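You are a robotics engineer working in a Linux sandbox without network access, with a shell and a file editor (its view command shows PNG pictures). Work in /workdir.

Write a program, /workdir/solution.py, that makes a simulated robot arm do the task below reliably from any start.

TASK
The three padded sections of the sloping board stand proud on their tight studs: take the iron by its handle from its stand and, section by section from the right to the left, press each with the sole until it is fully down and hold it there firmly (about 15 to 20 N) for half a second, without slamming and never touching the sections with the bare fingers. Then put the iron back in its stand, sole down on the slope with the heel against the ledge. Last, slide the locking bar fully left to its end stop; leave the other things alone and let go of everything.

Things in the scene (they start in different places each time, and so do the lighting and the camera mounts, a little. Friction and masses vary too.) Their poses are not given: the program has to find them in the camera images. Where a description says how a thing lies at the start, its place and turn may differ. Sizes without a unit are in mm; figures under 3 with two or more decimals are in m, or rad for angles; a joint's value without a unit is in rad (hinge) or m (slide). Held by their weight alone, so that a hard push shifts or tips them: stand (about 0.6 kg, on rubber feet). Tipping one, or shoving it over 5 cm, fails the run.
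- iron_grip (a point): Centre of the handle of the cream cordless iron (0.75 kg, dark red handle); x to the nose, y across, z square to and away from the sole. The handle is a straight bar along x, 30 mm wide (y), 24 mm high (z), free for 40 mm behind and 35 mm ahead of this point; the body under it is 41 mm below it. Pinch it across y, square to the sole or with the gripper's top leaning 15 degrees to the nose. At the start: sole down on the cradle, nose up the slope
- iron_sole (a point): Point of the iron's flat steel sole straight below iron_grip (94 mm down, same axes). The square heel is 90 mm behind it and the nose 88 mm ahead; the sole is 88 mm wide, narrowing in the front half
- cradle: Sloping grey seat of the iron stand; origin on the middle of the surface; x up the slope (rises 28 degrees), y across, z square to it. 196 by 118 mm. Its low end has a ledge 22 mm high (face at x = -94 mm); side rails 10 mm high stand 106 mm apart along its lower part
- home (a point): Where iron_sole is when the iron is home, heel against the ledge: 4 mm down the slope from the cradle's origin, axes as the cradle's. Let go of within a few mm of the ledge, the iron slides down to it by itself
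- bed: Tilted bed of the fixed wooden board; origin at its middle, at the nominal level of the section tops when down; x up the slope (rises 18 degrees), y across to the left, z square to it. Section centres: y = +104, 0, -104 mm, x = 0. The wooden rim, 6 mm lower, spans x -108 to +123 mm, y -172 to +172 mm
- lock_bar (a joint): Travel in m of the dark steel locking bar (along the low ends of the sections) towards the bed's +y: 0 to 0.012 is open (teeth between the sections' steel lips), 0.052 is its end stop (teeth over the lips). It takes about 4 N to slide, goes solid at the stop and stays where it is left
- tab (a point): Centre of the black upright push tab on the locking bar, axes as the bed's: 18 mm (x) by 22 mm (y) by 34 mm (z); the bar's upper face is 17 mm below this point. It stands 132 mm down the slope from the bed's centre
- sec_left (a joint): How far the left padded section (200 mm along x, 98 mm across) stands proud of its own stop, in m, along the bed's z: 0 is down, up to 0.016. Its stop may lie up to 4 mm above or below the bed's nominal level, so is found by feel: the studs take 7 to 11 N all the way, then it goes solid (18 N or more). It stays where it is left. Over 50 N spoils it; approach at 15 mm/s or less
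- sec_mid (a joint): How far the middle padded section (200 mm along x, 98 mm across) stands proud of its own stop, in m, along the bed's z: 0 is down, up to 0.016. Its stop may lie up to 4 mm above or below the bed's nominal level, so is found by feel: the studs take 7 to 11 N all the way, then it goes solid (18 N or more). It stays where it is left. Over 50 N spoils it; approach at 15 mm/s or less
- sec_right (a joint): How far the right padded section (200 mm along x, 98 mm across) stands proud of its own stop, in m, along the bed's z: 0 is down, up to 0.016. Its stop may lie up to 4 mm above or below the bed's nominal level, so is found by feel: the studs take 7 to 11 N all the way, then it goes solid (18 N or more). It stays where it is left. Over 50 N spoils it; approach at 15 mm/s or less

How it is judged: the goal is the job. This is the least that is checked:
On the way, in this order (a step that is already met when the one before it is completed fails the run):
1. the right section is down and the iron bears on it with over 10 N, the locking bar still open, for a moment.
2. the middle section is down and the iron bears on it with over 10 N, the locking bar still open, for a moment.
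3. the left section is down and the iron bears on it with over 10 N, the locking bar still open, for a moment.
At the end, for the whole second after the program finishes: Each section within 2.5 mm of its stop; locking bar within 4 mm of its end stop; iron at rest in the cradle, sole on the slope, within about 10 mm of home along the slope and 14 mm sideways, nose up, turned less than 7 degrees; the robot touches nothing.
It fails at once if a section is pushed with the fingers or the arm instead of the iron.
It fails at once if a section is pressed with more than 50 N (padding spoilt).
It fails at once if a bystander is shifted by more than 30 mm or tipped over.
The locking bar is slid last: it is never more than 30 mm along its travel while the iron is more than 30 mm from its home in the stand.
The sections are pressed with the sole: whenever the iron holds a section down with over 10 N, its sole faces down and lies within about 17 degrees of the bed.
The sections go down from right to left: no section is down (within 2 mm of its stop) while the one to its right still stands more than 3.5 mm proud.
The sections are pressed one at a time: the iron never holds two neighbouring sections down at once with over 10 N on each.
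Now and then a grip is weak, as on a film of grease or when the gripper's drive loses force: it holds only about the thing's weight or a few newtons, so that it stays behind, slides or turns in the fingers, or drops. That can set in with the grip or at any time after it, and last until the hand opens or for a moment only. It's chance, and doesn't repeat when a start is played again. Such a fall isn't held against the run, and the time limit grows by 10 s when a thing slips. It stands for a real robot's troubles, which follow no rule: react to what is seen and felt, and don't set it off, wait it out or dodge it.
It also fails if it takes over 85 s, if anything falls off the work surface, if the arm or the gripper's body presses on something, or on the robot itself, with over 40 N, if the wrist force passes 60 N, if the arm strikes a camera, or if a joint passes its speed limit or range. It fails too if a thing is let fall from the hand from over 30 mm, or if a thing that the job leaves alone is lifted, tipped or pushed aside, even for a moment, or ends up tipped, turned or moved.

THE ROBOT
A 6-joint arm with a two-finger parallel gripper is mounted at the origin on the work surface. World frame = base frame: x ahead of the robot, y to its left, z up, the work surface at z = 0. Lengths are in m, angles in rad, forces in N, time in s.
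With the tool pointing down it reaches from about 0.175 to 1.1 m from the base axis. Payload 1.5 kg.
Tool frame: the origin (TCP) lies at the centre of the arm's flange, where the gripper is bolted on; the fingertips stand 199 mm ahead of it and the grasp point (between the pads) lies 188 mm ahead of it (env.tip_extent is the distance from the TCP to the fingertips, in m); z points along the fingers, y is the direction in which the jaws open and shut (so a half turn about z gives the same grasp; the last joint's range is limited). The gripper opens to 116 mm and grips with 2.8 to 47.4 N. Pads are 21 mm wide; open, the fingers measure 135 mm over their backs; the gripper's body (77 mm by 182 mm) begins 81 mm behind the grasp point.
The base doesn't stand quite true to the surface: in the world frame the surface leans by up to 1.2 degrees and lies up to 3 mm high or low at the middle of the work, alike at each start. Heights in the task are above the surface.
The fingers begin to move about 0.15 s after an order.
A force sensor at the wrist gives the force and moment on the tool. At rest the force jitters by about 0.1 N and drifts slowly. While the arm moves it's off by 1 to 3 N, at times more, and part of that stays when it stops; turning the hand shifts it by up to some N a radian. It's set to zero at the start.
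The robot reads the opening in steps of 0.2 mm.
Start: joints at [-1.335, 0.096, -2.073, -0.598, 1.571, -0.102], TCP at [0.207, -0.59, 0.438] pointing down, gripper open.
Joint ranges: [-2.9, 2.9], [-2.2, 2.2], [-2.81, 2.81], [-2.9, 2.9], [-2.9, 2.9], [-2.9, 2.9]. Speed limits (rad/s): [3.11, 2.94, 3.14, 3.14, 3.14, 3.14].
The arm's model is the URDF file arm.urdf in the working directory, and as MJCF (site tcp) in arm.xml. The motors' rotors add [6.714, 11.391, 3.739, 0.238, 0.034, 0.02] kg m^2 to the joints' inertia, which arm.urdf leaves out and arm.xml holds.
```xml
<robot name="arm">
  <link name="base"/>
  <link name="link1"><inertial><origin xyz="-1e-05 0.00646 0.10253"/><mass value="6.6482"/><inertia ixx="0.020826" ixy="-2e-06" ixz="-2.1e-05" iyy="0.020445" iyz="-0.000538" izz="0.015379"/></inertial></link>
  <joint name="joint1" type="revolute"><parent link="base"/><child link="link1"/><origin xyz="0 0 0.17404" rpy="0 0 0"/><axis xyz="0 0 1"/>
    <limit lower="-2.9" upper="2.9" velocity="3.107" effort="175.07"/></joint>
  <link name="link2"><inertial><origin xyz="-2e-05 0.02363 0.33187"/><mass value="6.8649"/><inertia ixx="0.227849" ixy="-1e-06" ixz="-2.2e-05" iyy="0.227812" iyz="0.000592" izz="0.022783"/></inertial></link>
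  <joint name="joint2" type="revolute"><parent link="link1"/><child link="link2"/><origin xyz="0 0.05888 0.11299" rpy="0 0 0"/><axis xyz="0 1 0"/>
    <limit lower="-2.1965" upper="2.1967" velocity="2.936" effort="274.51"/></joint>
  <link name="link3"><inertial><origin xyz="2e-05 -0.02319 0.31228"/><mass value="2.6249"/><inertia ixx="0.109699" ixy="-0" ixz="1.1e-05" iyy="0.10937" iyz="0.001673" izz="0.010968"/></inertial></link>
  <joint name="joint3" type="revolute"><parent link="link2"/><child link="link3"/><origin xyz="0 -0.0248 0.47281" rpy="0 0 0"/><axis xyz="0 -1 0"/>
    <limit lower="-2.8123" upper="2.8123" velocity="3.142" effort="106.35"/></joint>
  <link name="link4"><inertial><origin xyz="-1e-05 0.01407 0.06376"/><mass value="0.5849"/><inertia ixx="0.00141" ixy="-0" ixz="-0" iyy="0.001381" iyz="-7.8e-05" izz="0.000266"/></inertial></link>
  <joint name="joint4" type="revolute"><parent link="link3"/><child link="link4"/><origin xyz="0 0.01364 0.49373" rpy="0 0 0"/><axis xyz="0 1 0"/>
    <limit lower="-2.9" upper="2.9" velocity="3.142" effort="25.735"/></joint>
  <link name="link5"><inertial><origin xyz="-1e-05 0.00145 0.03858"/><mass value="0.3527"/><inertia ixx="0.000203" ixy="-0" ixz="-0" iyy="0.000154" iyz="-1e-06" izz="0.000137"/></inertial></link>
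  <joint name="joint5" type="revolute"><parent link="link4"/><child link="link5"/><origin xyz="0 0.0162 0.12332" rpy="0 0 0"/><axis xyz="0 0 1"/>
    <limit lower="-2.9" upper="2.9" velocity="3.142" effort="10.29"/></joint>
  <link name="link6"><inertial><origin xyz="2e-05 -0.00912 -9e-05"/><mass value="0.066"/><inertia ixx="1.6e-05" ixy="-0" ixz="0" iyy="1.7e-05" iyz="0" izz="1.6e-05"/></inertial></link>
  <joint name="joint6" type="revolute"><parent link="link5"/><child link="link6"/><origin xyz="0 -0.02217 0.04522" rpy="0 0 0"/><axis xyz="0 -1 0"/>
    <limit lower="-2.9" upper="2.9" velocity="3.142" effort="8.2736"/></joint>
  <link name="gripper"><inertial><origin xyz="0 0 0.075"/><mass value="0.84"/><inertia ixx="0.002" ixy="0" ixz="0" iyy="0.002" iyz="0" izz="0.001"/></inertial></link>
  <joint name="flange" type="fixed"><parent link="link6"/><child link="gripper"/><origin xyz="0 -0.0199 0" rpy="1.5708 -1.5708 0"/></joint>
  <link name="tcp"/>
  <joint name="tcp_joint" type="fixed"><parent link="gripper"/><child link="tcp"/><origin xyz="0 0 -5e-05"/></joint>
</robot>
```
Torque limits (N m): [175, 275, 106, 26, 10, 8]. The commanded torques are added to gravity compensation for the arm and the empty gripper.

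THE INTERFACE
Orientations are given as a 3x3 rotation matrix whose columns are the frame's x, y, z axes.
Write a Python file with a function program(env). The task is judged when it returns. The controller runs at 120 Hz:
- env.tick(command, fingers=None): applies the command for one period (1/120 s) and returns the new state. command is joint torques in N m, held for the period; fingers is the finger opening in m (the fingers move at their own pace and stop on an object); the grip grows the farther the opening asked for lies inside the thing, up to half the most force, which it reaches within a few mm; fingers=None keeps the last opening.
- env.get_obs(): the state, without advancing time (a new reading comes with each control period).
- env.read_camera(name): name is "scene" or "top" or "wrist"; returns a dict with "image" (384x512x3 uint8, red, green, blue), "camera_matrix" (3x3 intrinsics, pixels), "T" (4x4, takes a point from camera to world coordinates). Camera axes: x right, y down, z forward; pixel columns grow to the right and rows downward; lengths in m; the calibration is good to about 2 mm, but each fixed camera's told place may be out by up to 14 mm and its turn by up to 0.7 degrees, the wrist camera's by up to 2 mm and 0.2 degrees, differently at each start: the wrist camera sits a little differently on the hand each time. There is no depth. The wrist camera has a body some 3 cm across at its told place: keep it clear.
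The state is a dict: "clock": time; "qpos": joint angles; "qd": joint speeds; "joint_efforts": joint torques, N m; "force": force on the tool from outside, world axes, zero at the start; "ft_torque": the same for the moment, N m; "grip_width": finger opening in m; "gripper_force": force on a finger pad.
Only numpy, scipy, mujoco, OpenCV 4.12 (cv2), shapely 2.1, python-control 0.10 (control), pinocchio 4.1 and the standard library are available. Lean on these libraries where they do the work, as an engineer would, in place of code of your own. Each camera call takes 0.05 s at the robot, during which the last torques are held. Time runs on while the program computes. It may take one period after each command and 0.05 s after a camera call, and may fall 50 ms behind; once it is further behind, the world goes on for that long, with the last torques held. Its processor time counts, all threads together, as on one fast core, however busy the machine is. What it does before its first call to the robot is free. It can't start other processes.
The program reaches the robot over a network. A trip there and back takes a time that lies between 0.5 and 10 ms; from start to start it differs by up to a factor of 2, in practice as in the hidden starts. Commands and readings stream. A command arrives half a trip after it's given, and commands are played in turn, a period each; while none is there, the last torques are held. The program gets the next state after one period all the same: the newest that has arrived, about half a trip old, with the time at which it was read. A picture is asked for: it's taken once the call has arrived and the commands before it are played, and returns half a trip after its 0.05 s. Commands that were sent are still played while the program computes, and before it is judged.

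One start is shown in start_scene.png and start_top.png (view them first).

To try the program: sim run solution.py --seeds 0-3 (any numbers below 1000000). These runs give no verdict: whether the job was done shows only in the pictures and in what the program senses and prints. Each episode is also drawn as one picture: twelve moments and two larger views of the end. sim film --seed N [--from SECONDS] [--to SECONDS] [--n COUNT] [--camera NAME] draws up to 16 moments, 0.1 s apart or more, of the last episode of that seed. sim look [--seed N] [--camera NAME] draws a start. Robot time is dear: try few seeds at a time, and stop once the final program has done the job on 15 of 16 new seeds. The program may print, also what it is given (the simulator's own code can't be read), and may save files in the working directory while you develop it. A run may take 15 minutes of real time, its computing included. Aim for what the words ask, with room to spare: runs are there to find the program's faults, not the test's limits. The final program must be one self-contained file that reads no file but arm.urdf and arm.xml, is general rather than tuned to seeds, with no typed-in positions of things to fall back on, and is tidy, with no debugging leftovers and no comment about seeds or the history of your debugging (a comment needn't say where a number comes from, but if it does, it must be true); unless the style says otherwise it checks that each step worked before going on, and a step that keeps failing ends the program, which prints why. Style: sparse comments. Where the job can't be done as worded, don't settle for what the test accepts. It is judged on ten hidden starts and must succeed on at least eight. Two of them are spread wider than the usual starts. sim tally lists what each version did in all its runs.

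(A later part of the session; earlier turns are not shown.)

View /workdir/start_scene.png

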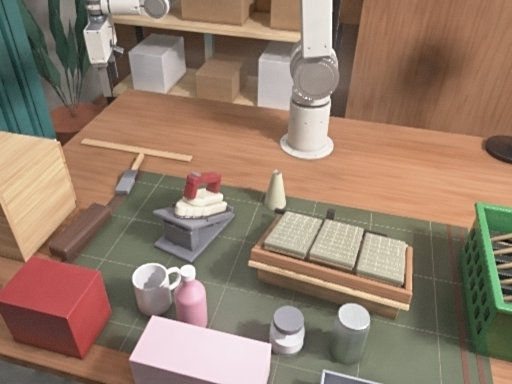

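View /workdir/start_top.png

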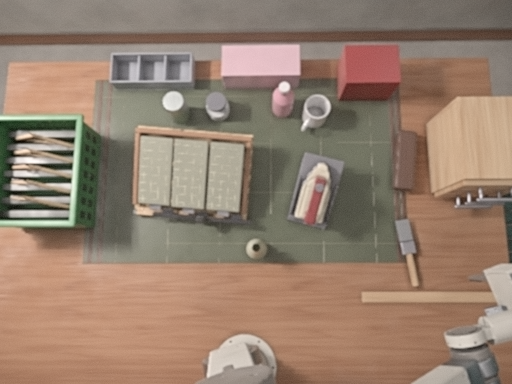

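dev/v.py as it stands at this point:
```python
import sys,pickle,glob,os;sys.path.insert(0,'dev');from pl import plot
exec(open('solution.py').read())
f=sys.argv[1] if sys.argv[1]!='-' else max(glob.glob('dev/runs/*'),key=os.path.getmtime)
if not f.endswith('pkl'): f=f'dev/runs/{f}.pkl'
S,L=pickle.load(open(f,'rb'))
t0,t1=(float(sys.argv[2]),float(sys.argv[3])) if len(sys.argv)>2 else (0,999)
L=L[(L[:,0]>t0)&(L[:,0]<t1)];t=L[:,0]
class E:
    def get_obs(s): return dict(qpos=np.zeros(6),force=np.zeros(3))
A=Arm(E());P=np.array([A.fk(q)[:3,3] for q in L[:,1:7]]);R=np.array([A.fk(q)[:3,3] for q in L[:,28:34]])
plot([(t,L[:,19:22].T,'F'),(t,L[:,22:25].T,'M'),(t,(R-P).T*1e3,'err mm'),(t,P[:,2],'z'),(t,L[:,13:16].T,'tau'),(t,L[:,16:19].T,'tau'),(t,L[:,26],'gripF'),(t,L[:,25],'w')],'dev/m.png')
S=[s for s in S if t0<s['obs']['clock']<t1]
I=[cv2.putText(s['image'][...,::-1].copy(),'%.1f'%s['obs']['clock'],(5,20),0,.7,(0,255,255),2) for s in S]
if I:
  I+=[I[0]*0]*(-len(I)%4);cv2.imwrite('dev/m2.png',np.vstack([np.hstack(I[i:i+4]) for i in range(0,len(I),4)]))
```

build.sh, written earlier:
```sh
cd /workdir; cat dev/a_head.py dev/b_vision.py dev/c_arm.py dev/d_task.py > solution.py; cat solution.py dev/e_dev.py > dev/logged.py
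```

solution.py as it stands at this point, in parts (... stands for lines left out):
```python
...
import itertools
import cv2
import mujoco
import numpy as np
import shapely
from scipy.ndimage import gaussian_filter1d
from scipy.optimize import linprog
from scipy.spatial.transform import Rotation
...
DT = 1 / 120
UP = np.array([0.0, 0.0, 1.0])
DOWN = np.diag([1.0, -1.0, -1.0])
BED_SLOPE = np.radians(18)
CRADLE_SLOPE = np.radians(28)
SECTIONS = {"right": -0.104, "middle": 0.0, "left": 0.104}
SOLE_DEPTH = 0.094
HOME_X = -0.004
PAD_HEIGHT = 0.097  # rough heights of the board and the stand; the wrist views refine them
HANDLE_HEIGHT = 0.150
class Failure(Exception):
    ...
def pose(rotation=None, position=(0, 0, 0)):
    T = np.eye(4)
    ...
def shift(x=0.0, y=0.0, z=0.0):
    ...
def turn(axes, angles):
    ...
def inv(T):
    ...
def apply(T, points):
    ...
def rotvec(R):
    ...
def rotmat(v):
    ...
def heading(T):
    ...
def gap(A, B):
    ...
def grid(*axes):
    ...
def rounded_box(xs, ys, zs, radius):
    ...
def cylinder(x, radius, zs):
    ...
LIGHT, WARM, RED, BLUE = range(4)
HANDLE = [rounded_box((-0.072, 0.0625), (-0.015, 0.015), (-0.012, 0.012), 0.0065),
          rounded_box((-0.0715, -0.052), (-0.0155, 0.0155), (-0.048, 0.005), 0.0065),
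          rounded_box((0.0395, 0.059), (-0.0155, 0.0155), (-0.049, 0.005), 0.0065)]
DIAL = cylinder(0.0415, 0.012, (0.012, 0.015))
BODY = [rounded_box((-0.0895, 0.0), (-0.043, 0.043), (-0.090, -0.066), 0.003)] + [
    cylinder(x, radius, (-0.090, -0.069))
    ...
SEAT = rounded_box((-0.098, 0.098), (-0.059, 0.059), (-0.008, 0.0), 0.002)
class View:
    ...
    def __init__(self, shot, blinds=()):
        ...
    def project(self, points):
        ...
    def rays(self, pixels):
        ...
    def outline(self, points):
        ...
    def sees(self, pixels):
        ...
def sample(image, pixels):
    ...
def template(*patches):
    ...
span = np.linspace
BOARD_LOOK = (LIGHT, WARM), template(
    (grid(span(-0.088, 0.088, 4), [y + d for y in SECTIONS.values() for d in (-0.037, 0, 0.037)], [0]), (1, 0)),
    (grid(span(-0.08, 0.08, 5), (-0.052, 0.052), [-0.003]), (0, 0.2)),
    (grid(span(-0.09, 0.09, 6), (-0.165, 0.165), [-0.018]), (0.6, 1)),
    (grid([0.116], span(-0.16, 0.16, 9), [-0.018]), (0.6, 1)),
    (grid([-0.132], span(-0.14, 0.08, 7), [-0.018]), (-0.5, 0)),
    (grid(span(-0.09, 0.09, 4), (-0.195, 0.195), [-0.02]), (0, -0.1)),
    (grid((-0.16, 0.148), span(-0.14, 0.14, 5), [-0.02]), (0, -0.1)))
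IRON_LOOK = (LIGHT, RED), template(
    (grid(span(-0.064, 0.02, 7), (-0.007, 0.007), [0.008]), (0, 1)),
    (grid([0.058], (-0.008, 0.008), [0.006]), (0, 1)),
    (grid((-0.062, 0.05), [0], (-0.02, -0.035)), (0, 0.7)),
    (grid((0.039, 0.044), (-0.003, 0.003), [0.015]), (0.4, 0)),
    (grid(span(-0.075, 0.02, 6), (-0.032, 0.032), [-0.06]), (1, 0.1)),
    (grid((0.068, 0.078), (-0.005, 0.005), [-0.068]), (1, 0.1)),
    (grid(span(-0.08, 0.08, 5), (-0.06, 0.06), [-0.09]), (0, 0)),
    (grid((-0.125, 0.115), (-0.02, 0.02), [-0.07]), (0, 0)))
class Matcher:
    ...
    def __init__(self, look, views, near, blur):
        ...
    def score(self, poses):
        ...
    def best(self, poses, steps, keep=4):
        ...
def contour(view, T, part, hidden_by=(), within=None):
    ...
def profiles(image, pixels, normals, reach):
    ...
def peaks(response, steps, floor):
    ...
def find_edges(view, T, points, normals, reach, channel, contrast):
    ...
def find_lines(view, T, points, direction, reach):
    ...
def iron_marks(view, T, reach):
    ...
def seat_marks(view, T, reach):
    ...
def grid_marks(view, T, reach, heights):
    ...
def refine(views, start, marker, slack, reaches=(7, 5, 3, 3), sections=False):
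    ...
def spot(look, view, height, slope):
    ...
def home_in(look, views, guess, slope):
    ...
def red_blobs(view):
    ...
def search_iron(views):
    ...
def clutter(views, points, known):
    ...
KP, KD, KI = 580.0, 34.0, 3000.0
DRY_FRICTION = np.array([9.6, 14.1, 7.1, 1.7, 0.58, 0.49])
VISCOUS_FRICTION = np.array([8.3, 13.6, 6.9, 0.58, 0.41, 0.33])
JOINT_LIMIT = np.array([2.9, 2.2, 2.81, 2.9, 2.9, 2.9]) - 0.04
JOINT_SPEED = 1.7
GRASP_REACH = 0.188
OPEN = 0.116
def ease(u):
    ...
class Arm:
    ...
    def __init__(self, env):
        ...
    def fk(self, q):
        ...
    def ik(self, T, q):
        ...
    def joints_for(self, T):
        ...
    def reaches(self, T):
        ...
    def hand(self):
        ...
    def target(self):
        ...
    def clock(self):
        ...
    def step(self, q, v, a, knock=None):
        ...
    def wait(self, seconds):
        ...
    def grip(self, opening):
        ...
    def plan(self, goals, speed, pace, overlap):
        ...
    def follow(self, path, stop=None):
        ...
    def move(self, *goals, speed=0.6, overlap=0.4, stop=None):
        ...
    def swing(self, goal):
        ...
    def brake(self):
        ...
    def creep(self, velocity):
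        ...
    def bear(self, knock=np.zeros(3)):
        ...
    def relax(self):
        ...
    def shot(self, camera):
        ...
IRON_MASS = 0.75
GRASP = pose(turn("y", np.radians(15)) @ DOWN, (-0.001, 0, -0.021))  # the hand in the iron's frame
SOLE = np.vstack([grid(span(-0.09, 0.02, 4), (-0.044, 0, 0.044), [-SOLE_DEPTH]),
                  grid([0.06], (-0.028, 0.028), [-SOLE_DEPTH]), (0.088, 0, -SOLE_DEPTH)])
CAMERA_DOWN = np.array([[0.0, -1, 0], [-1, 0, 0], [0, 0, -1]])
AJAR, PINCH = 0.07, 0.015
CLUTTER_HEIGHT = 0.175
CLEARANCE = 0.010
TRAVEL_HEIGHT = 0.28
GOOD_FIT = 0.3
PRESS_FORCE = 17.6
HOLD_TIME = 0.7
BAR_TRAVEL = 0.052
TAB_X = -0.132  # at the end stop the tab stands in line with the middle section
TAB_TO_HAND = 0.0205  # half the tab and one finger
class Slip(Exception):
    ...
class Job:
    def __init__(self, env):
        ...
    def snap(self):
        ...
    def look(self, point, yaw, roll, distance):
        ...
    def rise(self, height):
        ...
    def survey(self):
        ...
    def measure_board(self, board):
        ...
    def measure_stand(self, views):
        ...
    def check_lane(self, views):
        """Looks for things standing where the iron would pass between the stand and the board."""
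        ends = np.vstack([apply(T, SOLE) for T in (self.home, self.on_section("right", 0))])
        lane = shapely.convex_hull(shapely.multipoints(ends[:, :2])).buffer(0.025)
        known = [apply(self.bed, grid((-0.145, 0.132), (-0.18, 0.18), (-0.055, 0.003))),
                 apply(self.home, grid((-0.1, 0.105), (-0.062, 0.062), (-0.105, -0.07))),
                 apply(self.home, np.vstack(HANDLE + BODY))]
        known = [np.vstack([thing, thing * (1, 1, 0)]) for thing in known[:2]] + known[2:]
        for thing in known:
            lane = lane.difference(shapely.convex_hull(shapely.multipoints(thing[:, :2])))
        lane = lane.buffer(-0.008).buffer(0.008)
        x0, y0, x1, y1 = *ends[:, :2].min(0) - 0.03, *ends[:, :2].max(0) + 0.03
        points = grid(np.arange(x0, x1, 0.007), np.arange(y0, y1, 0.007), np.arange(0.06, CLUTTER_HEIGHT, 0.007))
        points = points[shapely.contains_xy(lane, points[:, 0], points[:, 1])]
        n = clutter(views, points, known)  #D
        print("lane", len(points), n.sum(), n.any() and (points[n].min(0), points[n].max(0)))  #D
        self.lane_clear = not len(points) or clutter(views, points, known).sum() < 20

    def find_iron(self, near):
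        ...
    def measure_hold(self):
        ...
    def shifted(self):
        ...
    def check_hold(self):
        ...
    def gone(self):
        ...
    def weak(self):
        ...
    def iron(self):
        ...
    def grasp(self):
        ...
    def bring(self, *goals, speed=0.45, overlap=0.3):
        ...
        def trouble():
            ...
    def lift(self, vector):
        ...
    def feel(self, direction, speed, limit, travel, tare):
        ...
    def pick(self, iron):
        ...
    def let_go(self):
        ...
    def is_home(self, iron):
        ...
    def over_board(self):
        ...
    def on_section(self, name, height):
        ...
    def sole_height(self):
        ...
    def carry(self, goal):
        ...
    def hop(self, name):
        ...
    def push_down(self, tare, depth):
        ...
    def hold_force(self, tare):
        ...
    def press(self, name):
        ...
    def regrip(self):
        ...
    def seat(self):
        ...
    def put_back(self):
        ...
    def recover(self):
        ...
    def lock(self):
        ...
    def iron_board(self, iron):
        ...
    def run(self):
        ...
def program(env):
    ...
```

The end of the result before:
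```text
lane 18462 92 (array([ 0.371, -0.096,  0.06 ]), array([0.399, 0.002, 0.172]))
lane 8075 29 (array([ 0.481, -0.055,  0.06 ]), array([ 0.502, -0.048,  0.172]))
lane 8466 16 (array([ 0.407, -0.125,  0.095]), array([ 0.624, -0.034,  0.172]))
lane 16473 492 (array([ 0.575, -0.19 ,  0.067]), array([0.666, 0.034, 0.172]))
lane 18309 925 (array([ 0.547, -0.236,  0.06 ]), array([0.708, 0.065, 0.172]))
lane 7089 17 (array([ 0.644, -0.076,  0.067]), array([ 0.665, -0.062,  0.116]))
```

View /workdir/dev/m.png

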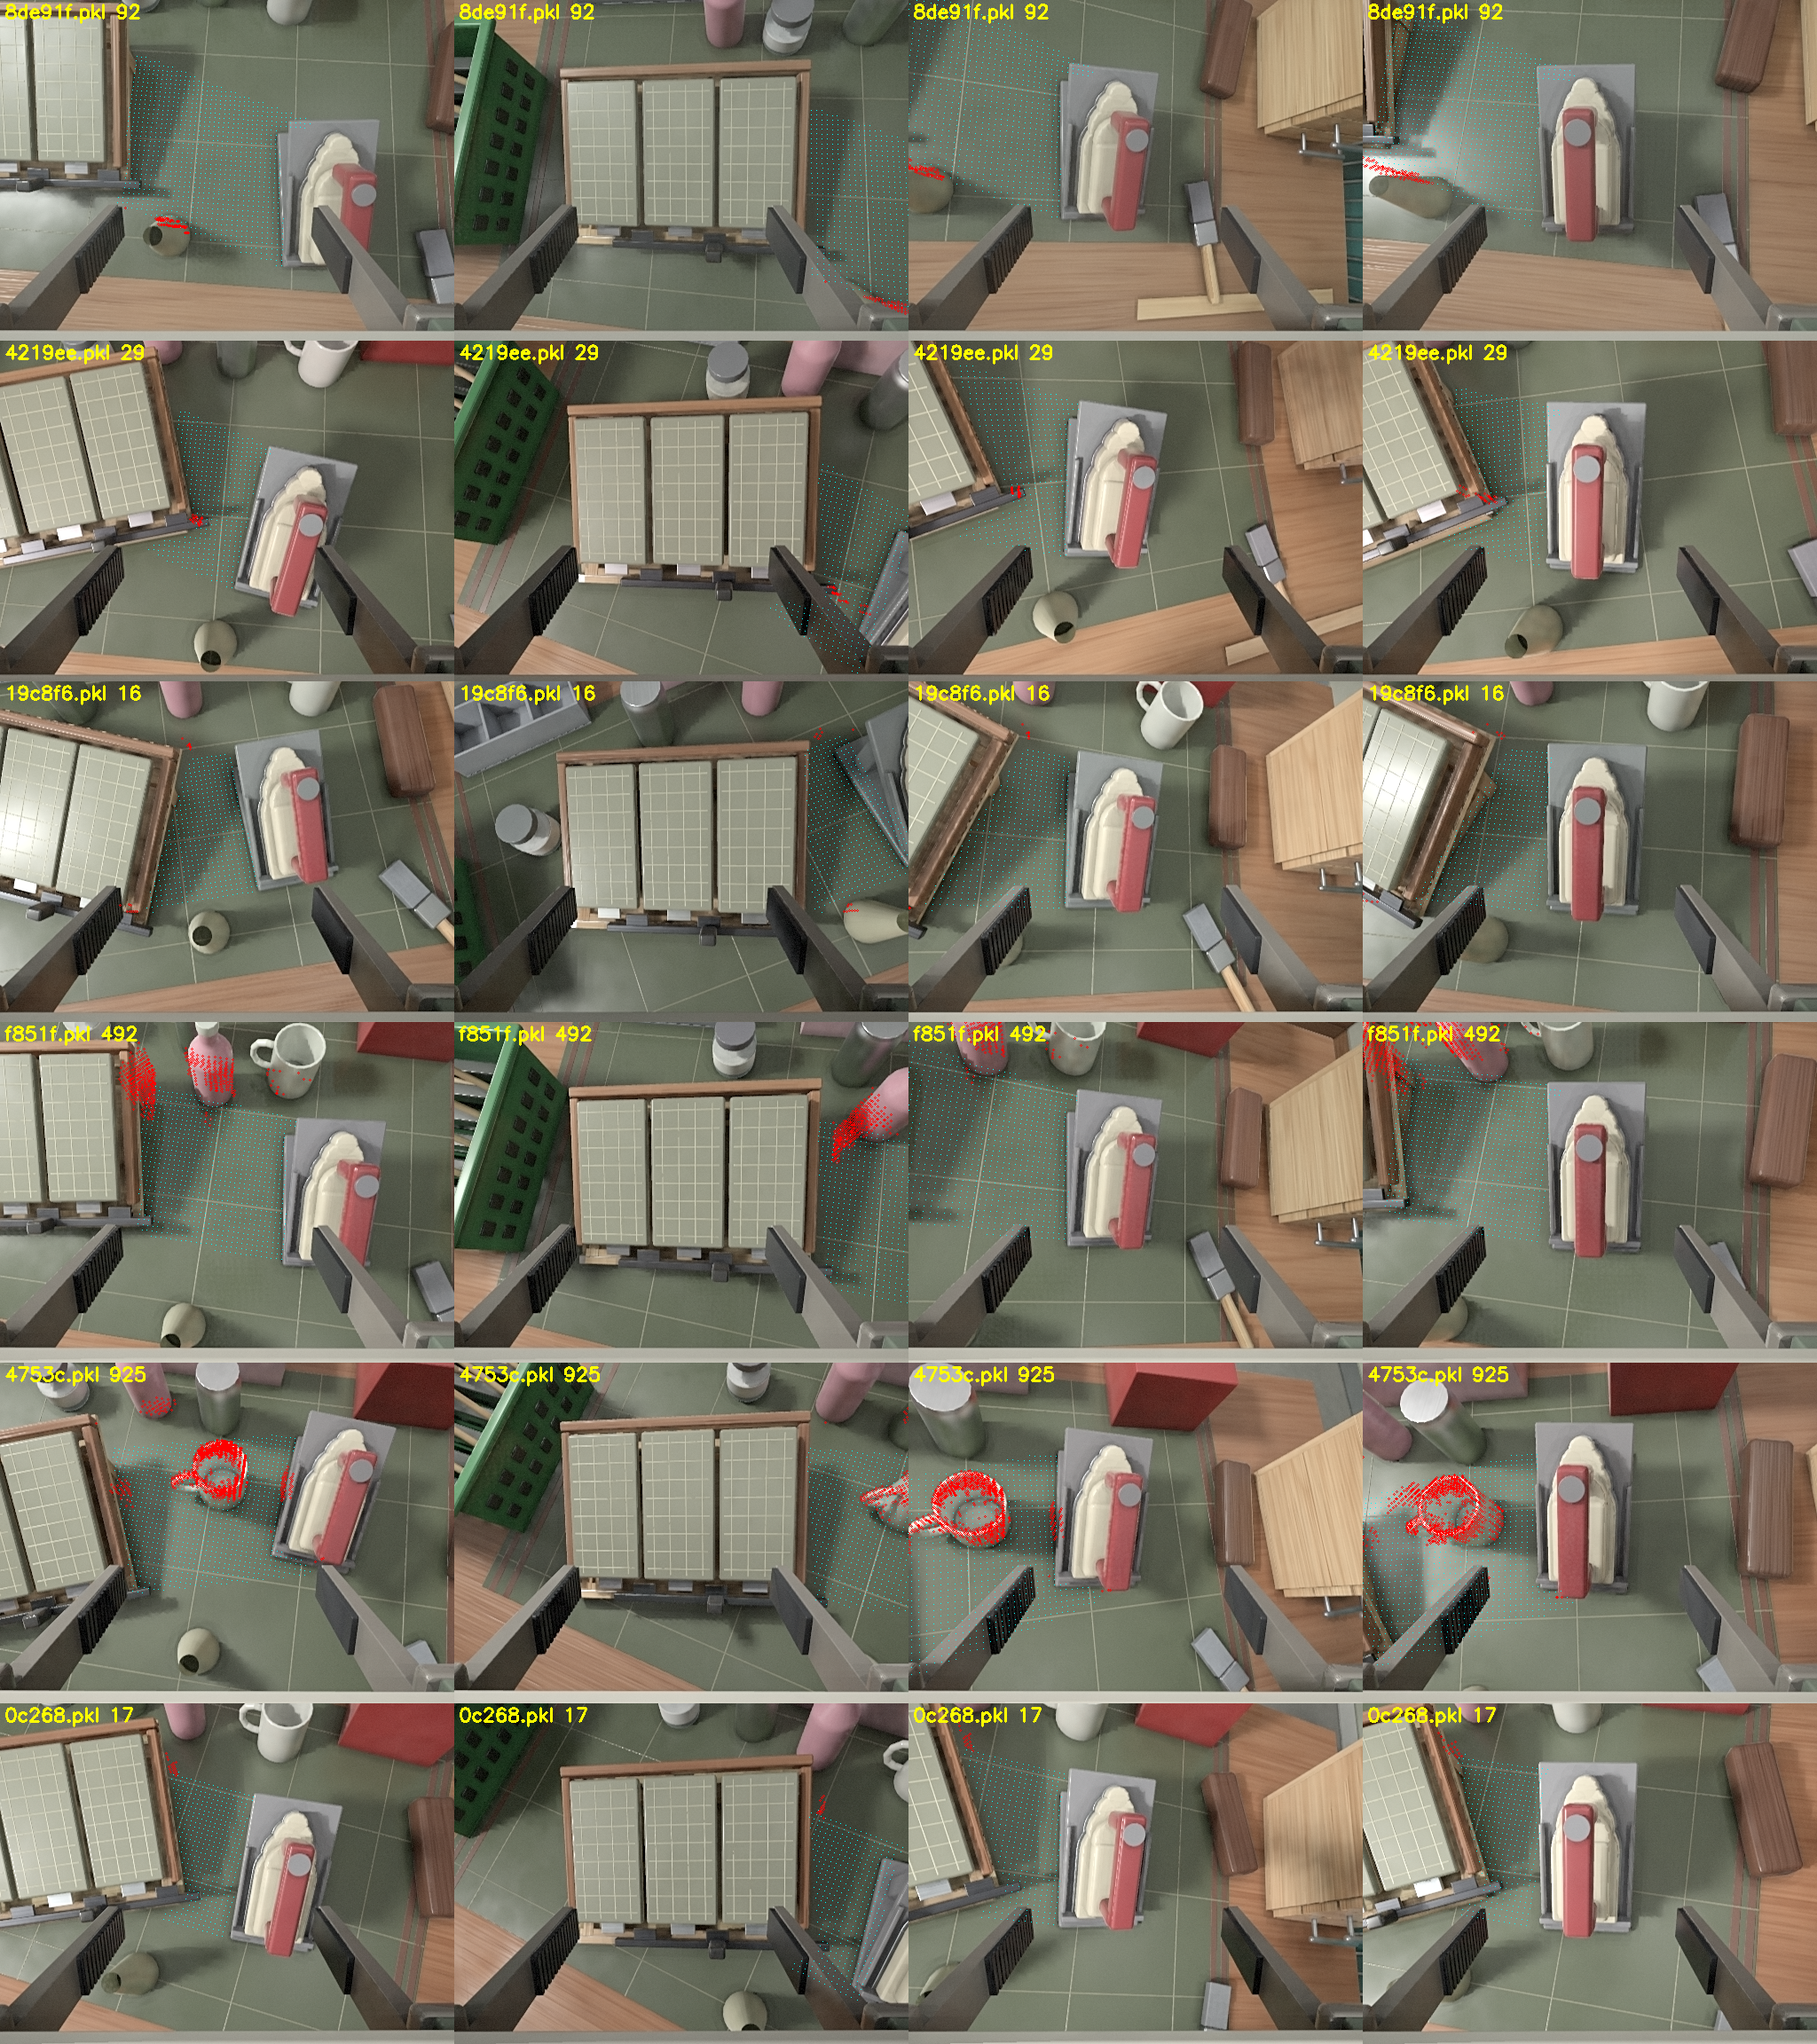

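```bash
cd /workdir; export OMP_NUM_THREADS=1; python - <<'E'
s=open('dev/d_task.py').read()
s=s.replace('''                 apply(self.home, np.vstack(HANDLE + BODY))]
''','''                 apply(self.home, np.vstack(HANDLE + BODY)),
                 apply(self.bed, grid((-0.142, -0.122), (-0.21, 0), (-0.03, -0.01)))]
''')
open('dev/d_task.py','w').write(s)
E
sh dev/build.sh
sed 's/\.buffer(0.025)/.union(shapely.box(.22,-.2,.40,.12)).buffer(0.0)/; s/x0, y0, x1, y1 = .*/x0,y0,x1,y1=.22,-.2,.40,.12/' solution.py > dev/s2.py; sed 's/solution.py/dev\/s2.py/' dev/t6.py > dev/t8.py; python dev/t8.py dev/runs/*.pkl dev/old/{df851f,e4753c,d0c268}.pkl | grep lane
cat > dev/f_inject.py <<'E'

# dev only: emulate a weak grip by asking for an opening barely inside the handle
MODE=open('dev/mode').read().split()
_state=dict(on=None,done=False)
_step=Arm.step
class _Env:
    def __init__(s,e): s.e=e
    def __getattr__(s,n): return getattr(s.e,n)
    def fake(s,o):
        if _state['on'] is not None and not _state['done']: _state['f']=o['gripper_force'];o=dict(o,gripper_force=23.7 if o['gripper_force']>.1 else 0)
        return o
    def get_obs(s): return s.fake(s.e.get_obs())
    def tick(s,t,f):
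        now=s.e.get_obs()['clock']
        if _state['on'] is not None and not _state['done'] and now>_state['on']:
            if f>.04: _state['done']=True;print('INJ off',now,_state.get('f'))
            else: f=float(MODE[3])
        return s.fake(s.e.tick(t,f))
_init=Job.__init__
def init(s,env): _init(s,_Env(env))
Job.__init__=init
def wrap(name,n,delay):
    fn=getattr(Job,name);c=[0]
    def g(s,*a,**k):
        c[0]+=1
        if c[0]==n: _state['on']=s.arm.clock+delay;print('INJ on',_state['on'])
        return fn(s,*a,**k)
    setattr(Job,name,g)
wrap(MODE[0],int(MODE[1]),float(MODE[2]))
E
cat dev/logged.py dev/f_inject.py > dev/inj.py; echo "push_down 2 1.0 0.0297" > dev/mode; sim run dev/inj.py --seeds 8; python dev/v.py - 18 40
```

View /workdir/dev/m.png

```text
lane 19125 824 (array([ 0.297, -0.193,  0.06 ]), array([0.395, 0.087, 0.172]))
lane 18377 760 (array([ 0.227, -0.193,  0.06 ]), array([0.395, 0.115, 0.172]))
lane 18972 388 (array([ 0.311, -0.193,  0.06 ]), array([0.388, 0.087, 0.165]))
lane 19210 1520 (array([ 0.227, -0.193,  0.06 ]), array([0.395, 0.115, 0.172]))
lane 19125 1376 (array([ 0.297, -0.193,  0.06 ]), array([0.395, 0.115, 0.172]))
lane 19125 184 (array([ 0.311, -0.193,  0.06 ]), array([0.395, 0.115, 0.172]))
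lane 18326 1024 (array([ 0.248, -0.193,  0.06 ]), array([0.395, 0.115, 0.172]))
seed 8: ran (55.19 s, 0.84 s of it while the program computed)
  peaks (forces smoothed over 0.04 s; joint_speed as a share of its limit): {'wrist_N': 14.04, 'joint_speed': 0.55}
  printed:
    spot [561.6 120.   97.   -2.6 -18.   -0. ] 0.795177905885849 [ 468.5 -199.2  150.    -6.7  -28.     0. ] 0.8192001826560269
    bed 0.7603812962461274 [ 0.8  1.8  1.1 -0.6  0.2 -0.1] [560.3 126.9  94.3  -2.1 -17.8   0.1] 0.9743589743589743 [-0.0002 -0.0007  0.0009]
    iron [] [ 466.3 -192.3  146.3   -7.6  -27.8    0.1] [ 465.5 -191.9  148.1   -8.1  -27.8    0.3] 0.5669565217391305
    stand [ 1.4 -0.5  0.1 -0.6  0.  -0. ] 0.6398305084745762
    lane 6171 0 False
      hold 9.23 [-1.2  0.5 -1.3 -0.2 -1.  -0.7] 0.62 23.7 [ 2.1 -0.   0.7]
      hold 9.72 [-1.7  0.6 -2.  -0.3 -0.7 -0.3] 0.65 23.7 [ 1.3  0.2 -7. ]
    carry True [0.0336 0.    ]
      hold 10.28 [-1.7  0.6 -2.  -0.3 -0.6 -0.4] 0.61 23.7 [ 1.4  0.1 -6.7]
      hold 11.53 [-2.1  0.6 -2.3 -0.4 -0.7 -0.5] 0.57 23.7 [ 1.9  0.3 -7. ]
       held 16.5 {1: 17.0, -1: 20.0}
      hold 14.99 [-2.1  0.6 -2.1 -0.5 -0.7 -0.9] 0.53 23.7 [-4.3  1.8  8.6]
    right top -0.2 stop -9.0 True False
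    The right section is down.
      hold 15.57 [-2.   0.6 -2.1 -0.4 -0.5 -0.6] 0.56 23.7 [ 2.   0.3 -6.8]
      hold 16.56 [-1.9  0.6 -1.9 -0.4 -0.6 -0.5] 0.56 23.7 [ 1.8  0.5 -6.8]
    INJ on 18.1333
       held 18.0 {1: 14.0, -1: 20.0}
      hold 20.58 [-7.6  0.4 -4.4  0.1 10.6 -0.7] 0.11 23.7 [-5.6  0.5  9.8]
    Slip at 21 s: the iron is not in the fingers.
      hold 21.03 [-8.2  0.4 -3.5  0.2  9.3 -0.7] 0.12 23.7 [-5.6  0.5  9.8]
    INJ off 21.125 22.906531845219433
    let go [-4.9 16.8 -0.  -1.4 -0.   0. ] 0.225
    found [497.9 135.7 164.    5.4 -17.7  -4.5] 0.49833333333333335
      hold 27.59 [-2.3  0.6 -2.7 -0.2 -0.5  1.2] 0.58 23.7 [-0.1  0.5  2.2]
      hold 28.08 [-2.3  0.6 -2.9 -0.4 -0.4  1. ] 0.52 23.7 [ 1.9  0.3 -6.7]
      hold 28.46 [-2.2  0.6 -2.6 -0.3 -0.4  0.9] 0.52 23.7 [ 1.8  0.3 -7.1]
      hold 29.09 [-2.3  0.6 -2.8 -0.3 -0.4  1. ] 0.55 23.7 [ 2.1 -0.  -6.9]
       held 16.7 {1: 26.0, -1: 20.0}
      hold 32.79 [-2.4  0.6 -2.8 -0.5 -0.5  0.2] 0.56 23.7 [-4.   2.7  8.6]
    middle top -0.7 stop -8.1 True False
    The middle section is down.
      hold 33.37 [-2.5  0.6 -3.  -0.4 -0.4  0.5] 0.55 23.7 [ 1.5 -0.1 -7.1]
      hold 34.36 [-2.2  0.7 -2.7 -0.3 -0.6  0.6] 0.54 23.7 [ 1.8  0.1 -6.7]
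       held 16.8 {1: 23.0, -1: 20.0}
      hold 38.18 [-2.4  0.7 -2.9 -0.4 -0.7  0.2] 0.57 23.7 [-4.1  2.7  8.7]
    left top 0.9 stop -6.7 True False
    The left section is down.
      hold 38.67 [-2.3  0.6 -2.7 -0.3 -0.6  0.6] 0.54 23.7 [ 2.1 -0.1 -6.9]
      hold 40.02 [-2.   0.5 -2.4 -0.4 -0.4  0.7] 0.54 23.7 [ 1.9  0.3 -7. ]
    carry True [0.     0.0138]
      hold 40.41 [-2.   0.5 -2.3 -0.4 -0.3  0.7] 0.53 23.7 [ 1.9  0.2 -6.9]
      hold 41.66 [-1.8  0.5 -2.2 -0.4 -0.5  0.7] 0.62 23.7 [ 1.7 -0.1 -6.8]
      hold 42.07 [-1.9  0.5 -2.5 -0.4 -0.5  0.7] 0.62 23.7 [ 1.8 -0.2 -6.8]
    stand [-0.2 -2.7  0.4  1.7 -0.   0. ] 0.558974358974359
      hold 43.63 [-2.2  0.6 -2.  -0.4 -0.3  0.8] 0.59 23.7 [-0.5  0.5 -4.5]
    seat [ 6.6 -0.3  1.7 -0.  -0.2 -0.1]
    seat [-0.7 -0.2  1.7  0.4 -0.   0.1]
    let go [-1.7  1.  -0.2  0.7 -0.6 -0. ] 0.624390243902439
    The iron is back in its stand.
    bar 9.951730763184743e-05 14.66366736928025 6
    Done.
    dev/runs/9c6158.pkl
seed 8 drawn, picture: /workdir/pics/film_20_8.png
1 run
```

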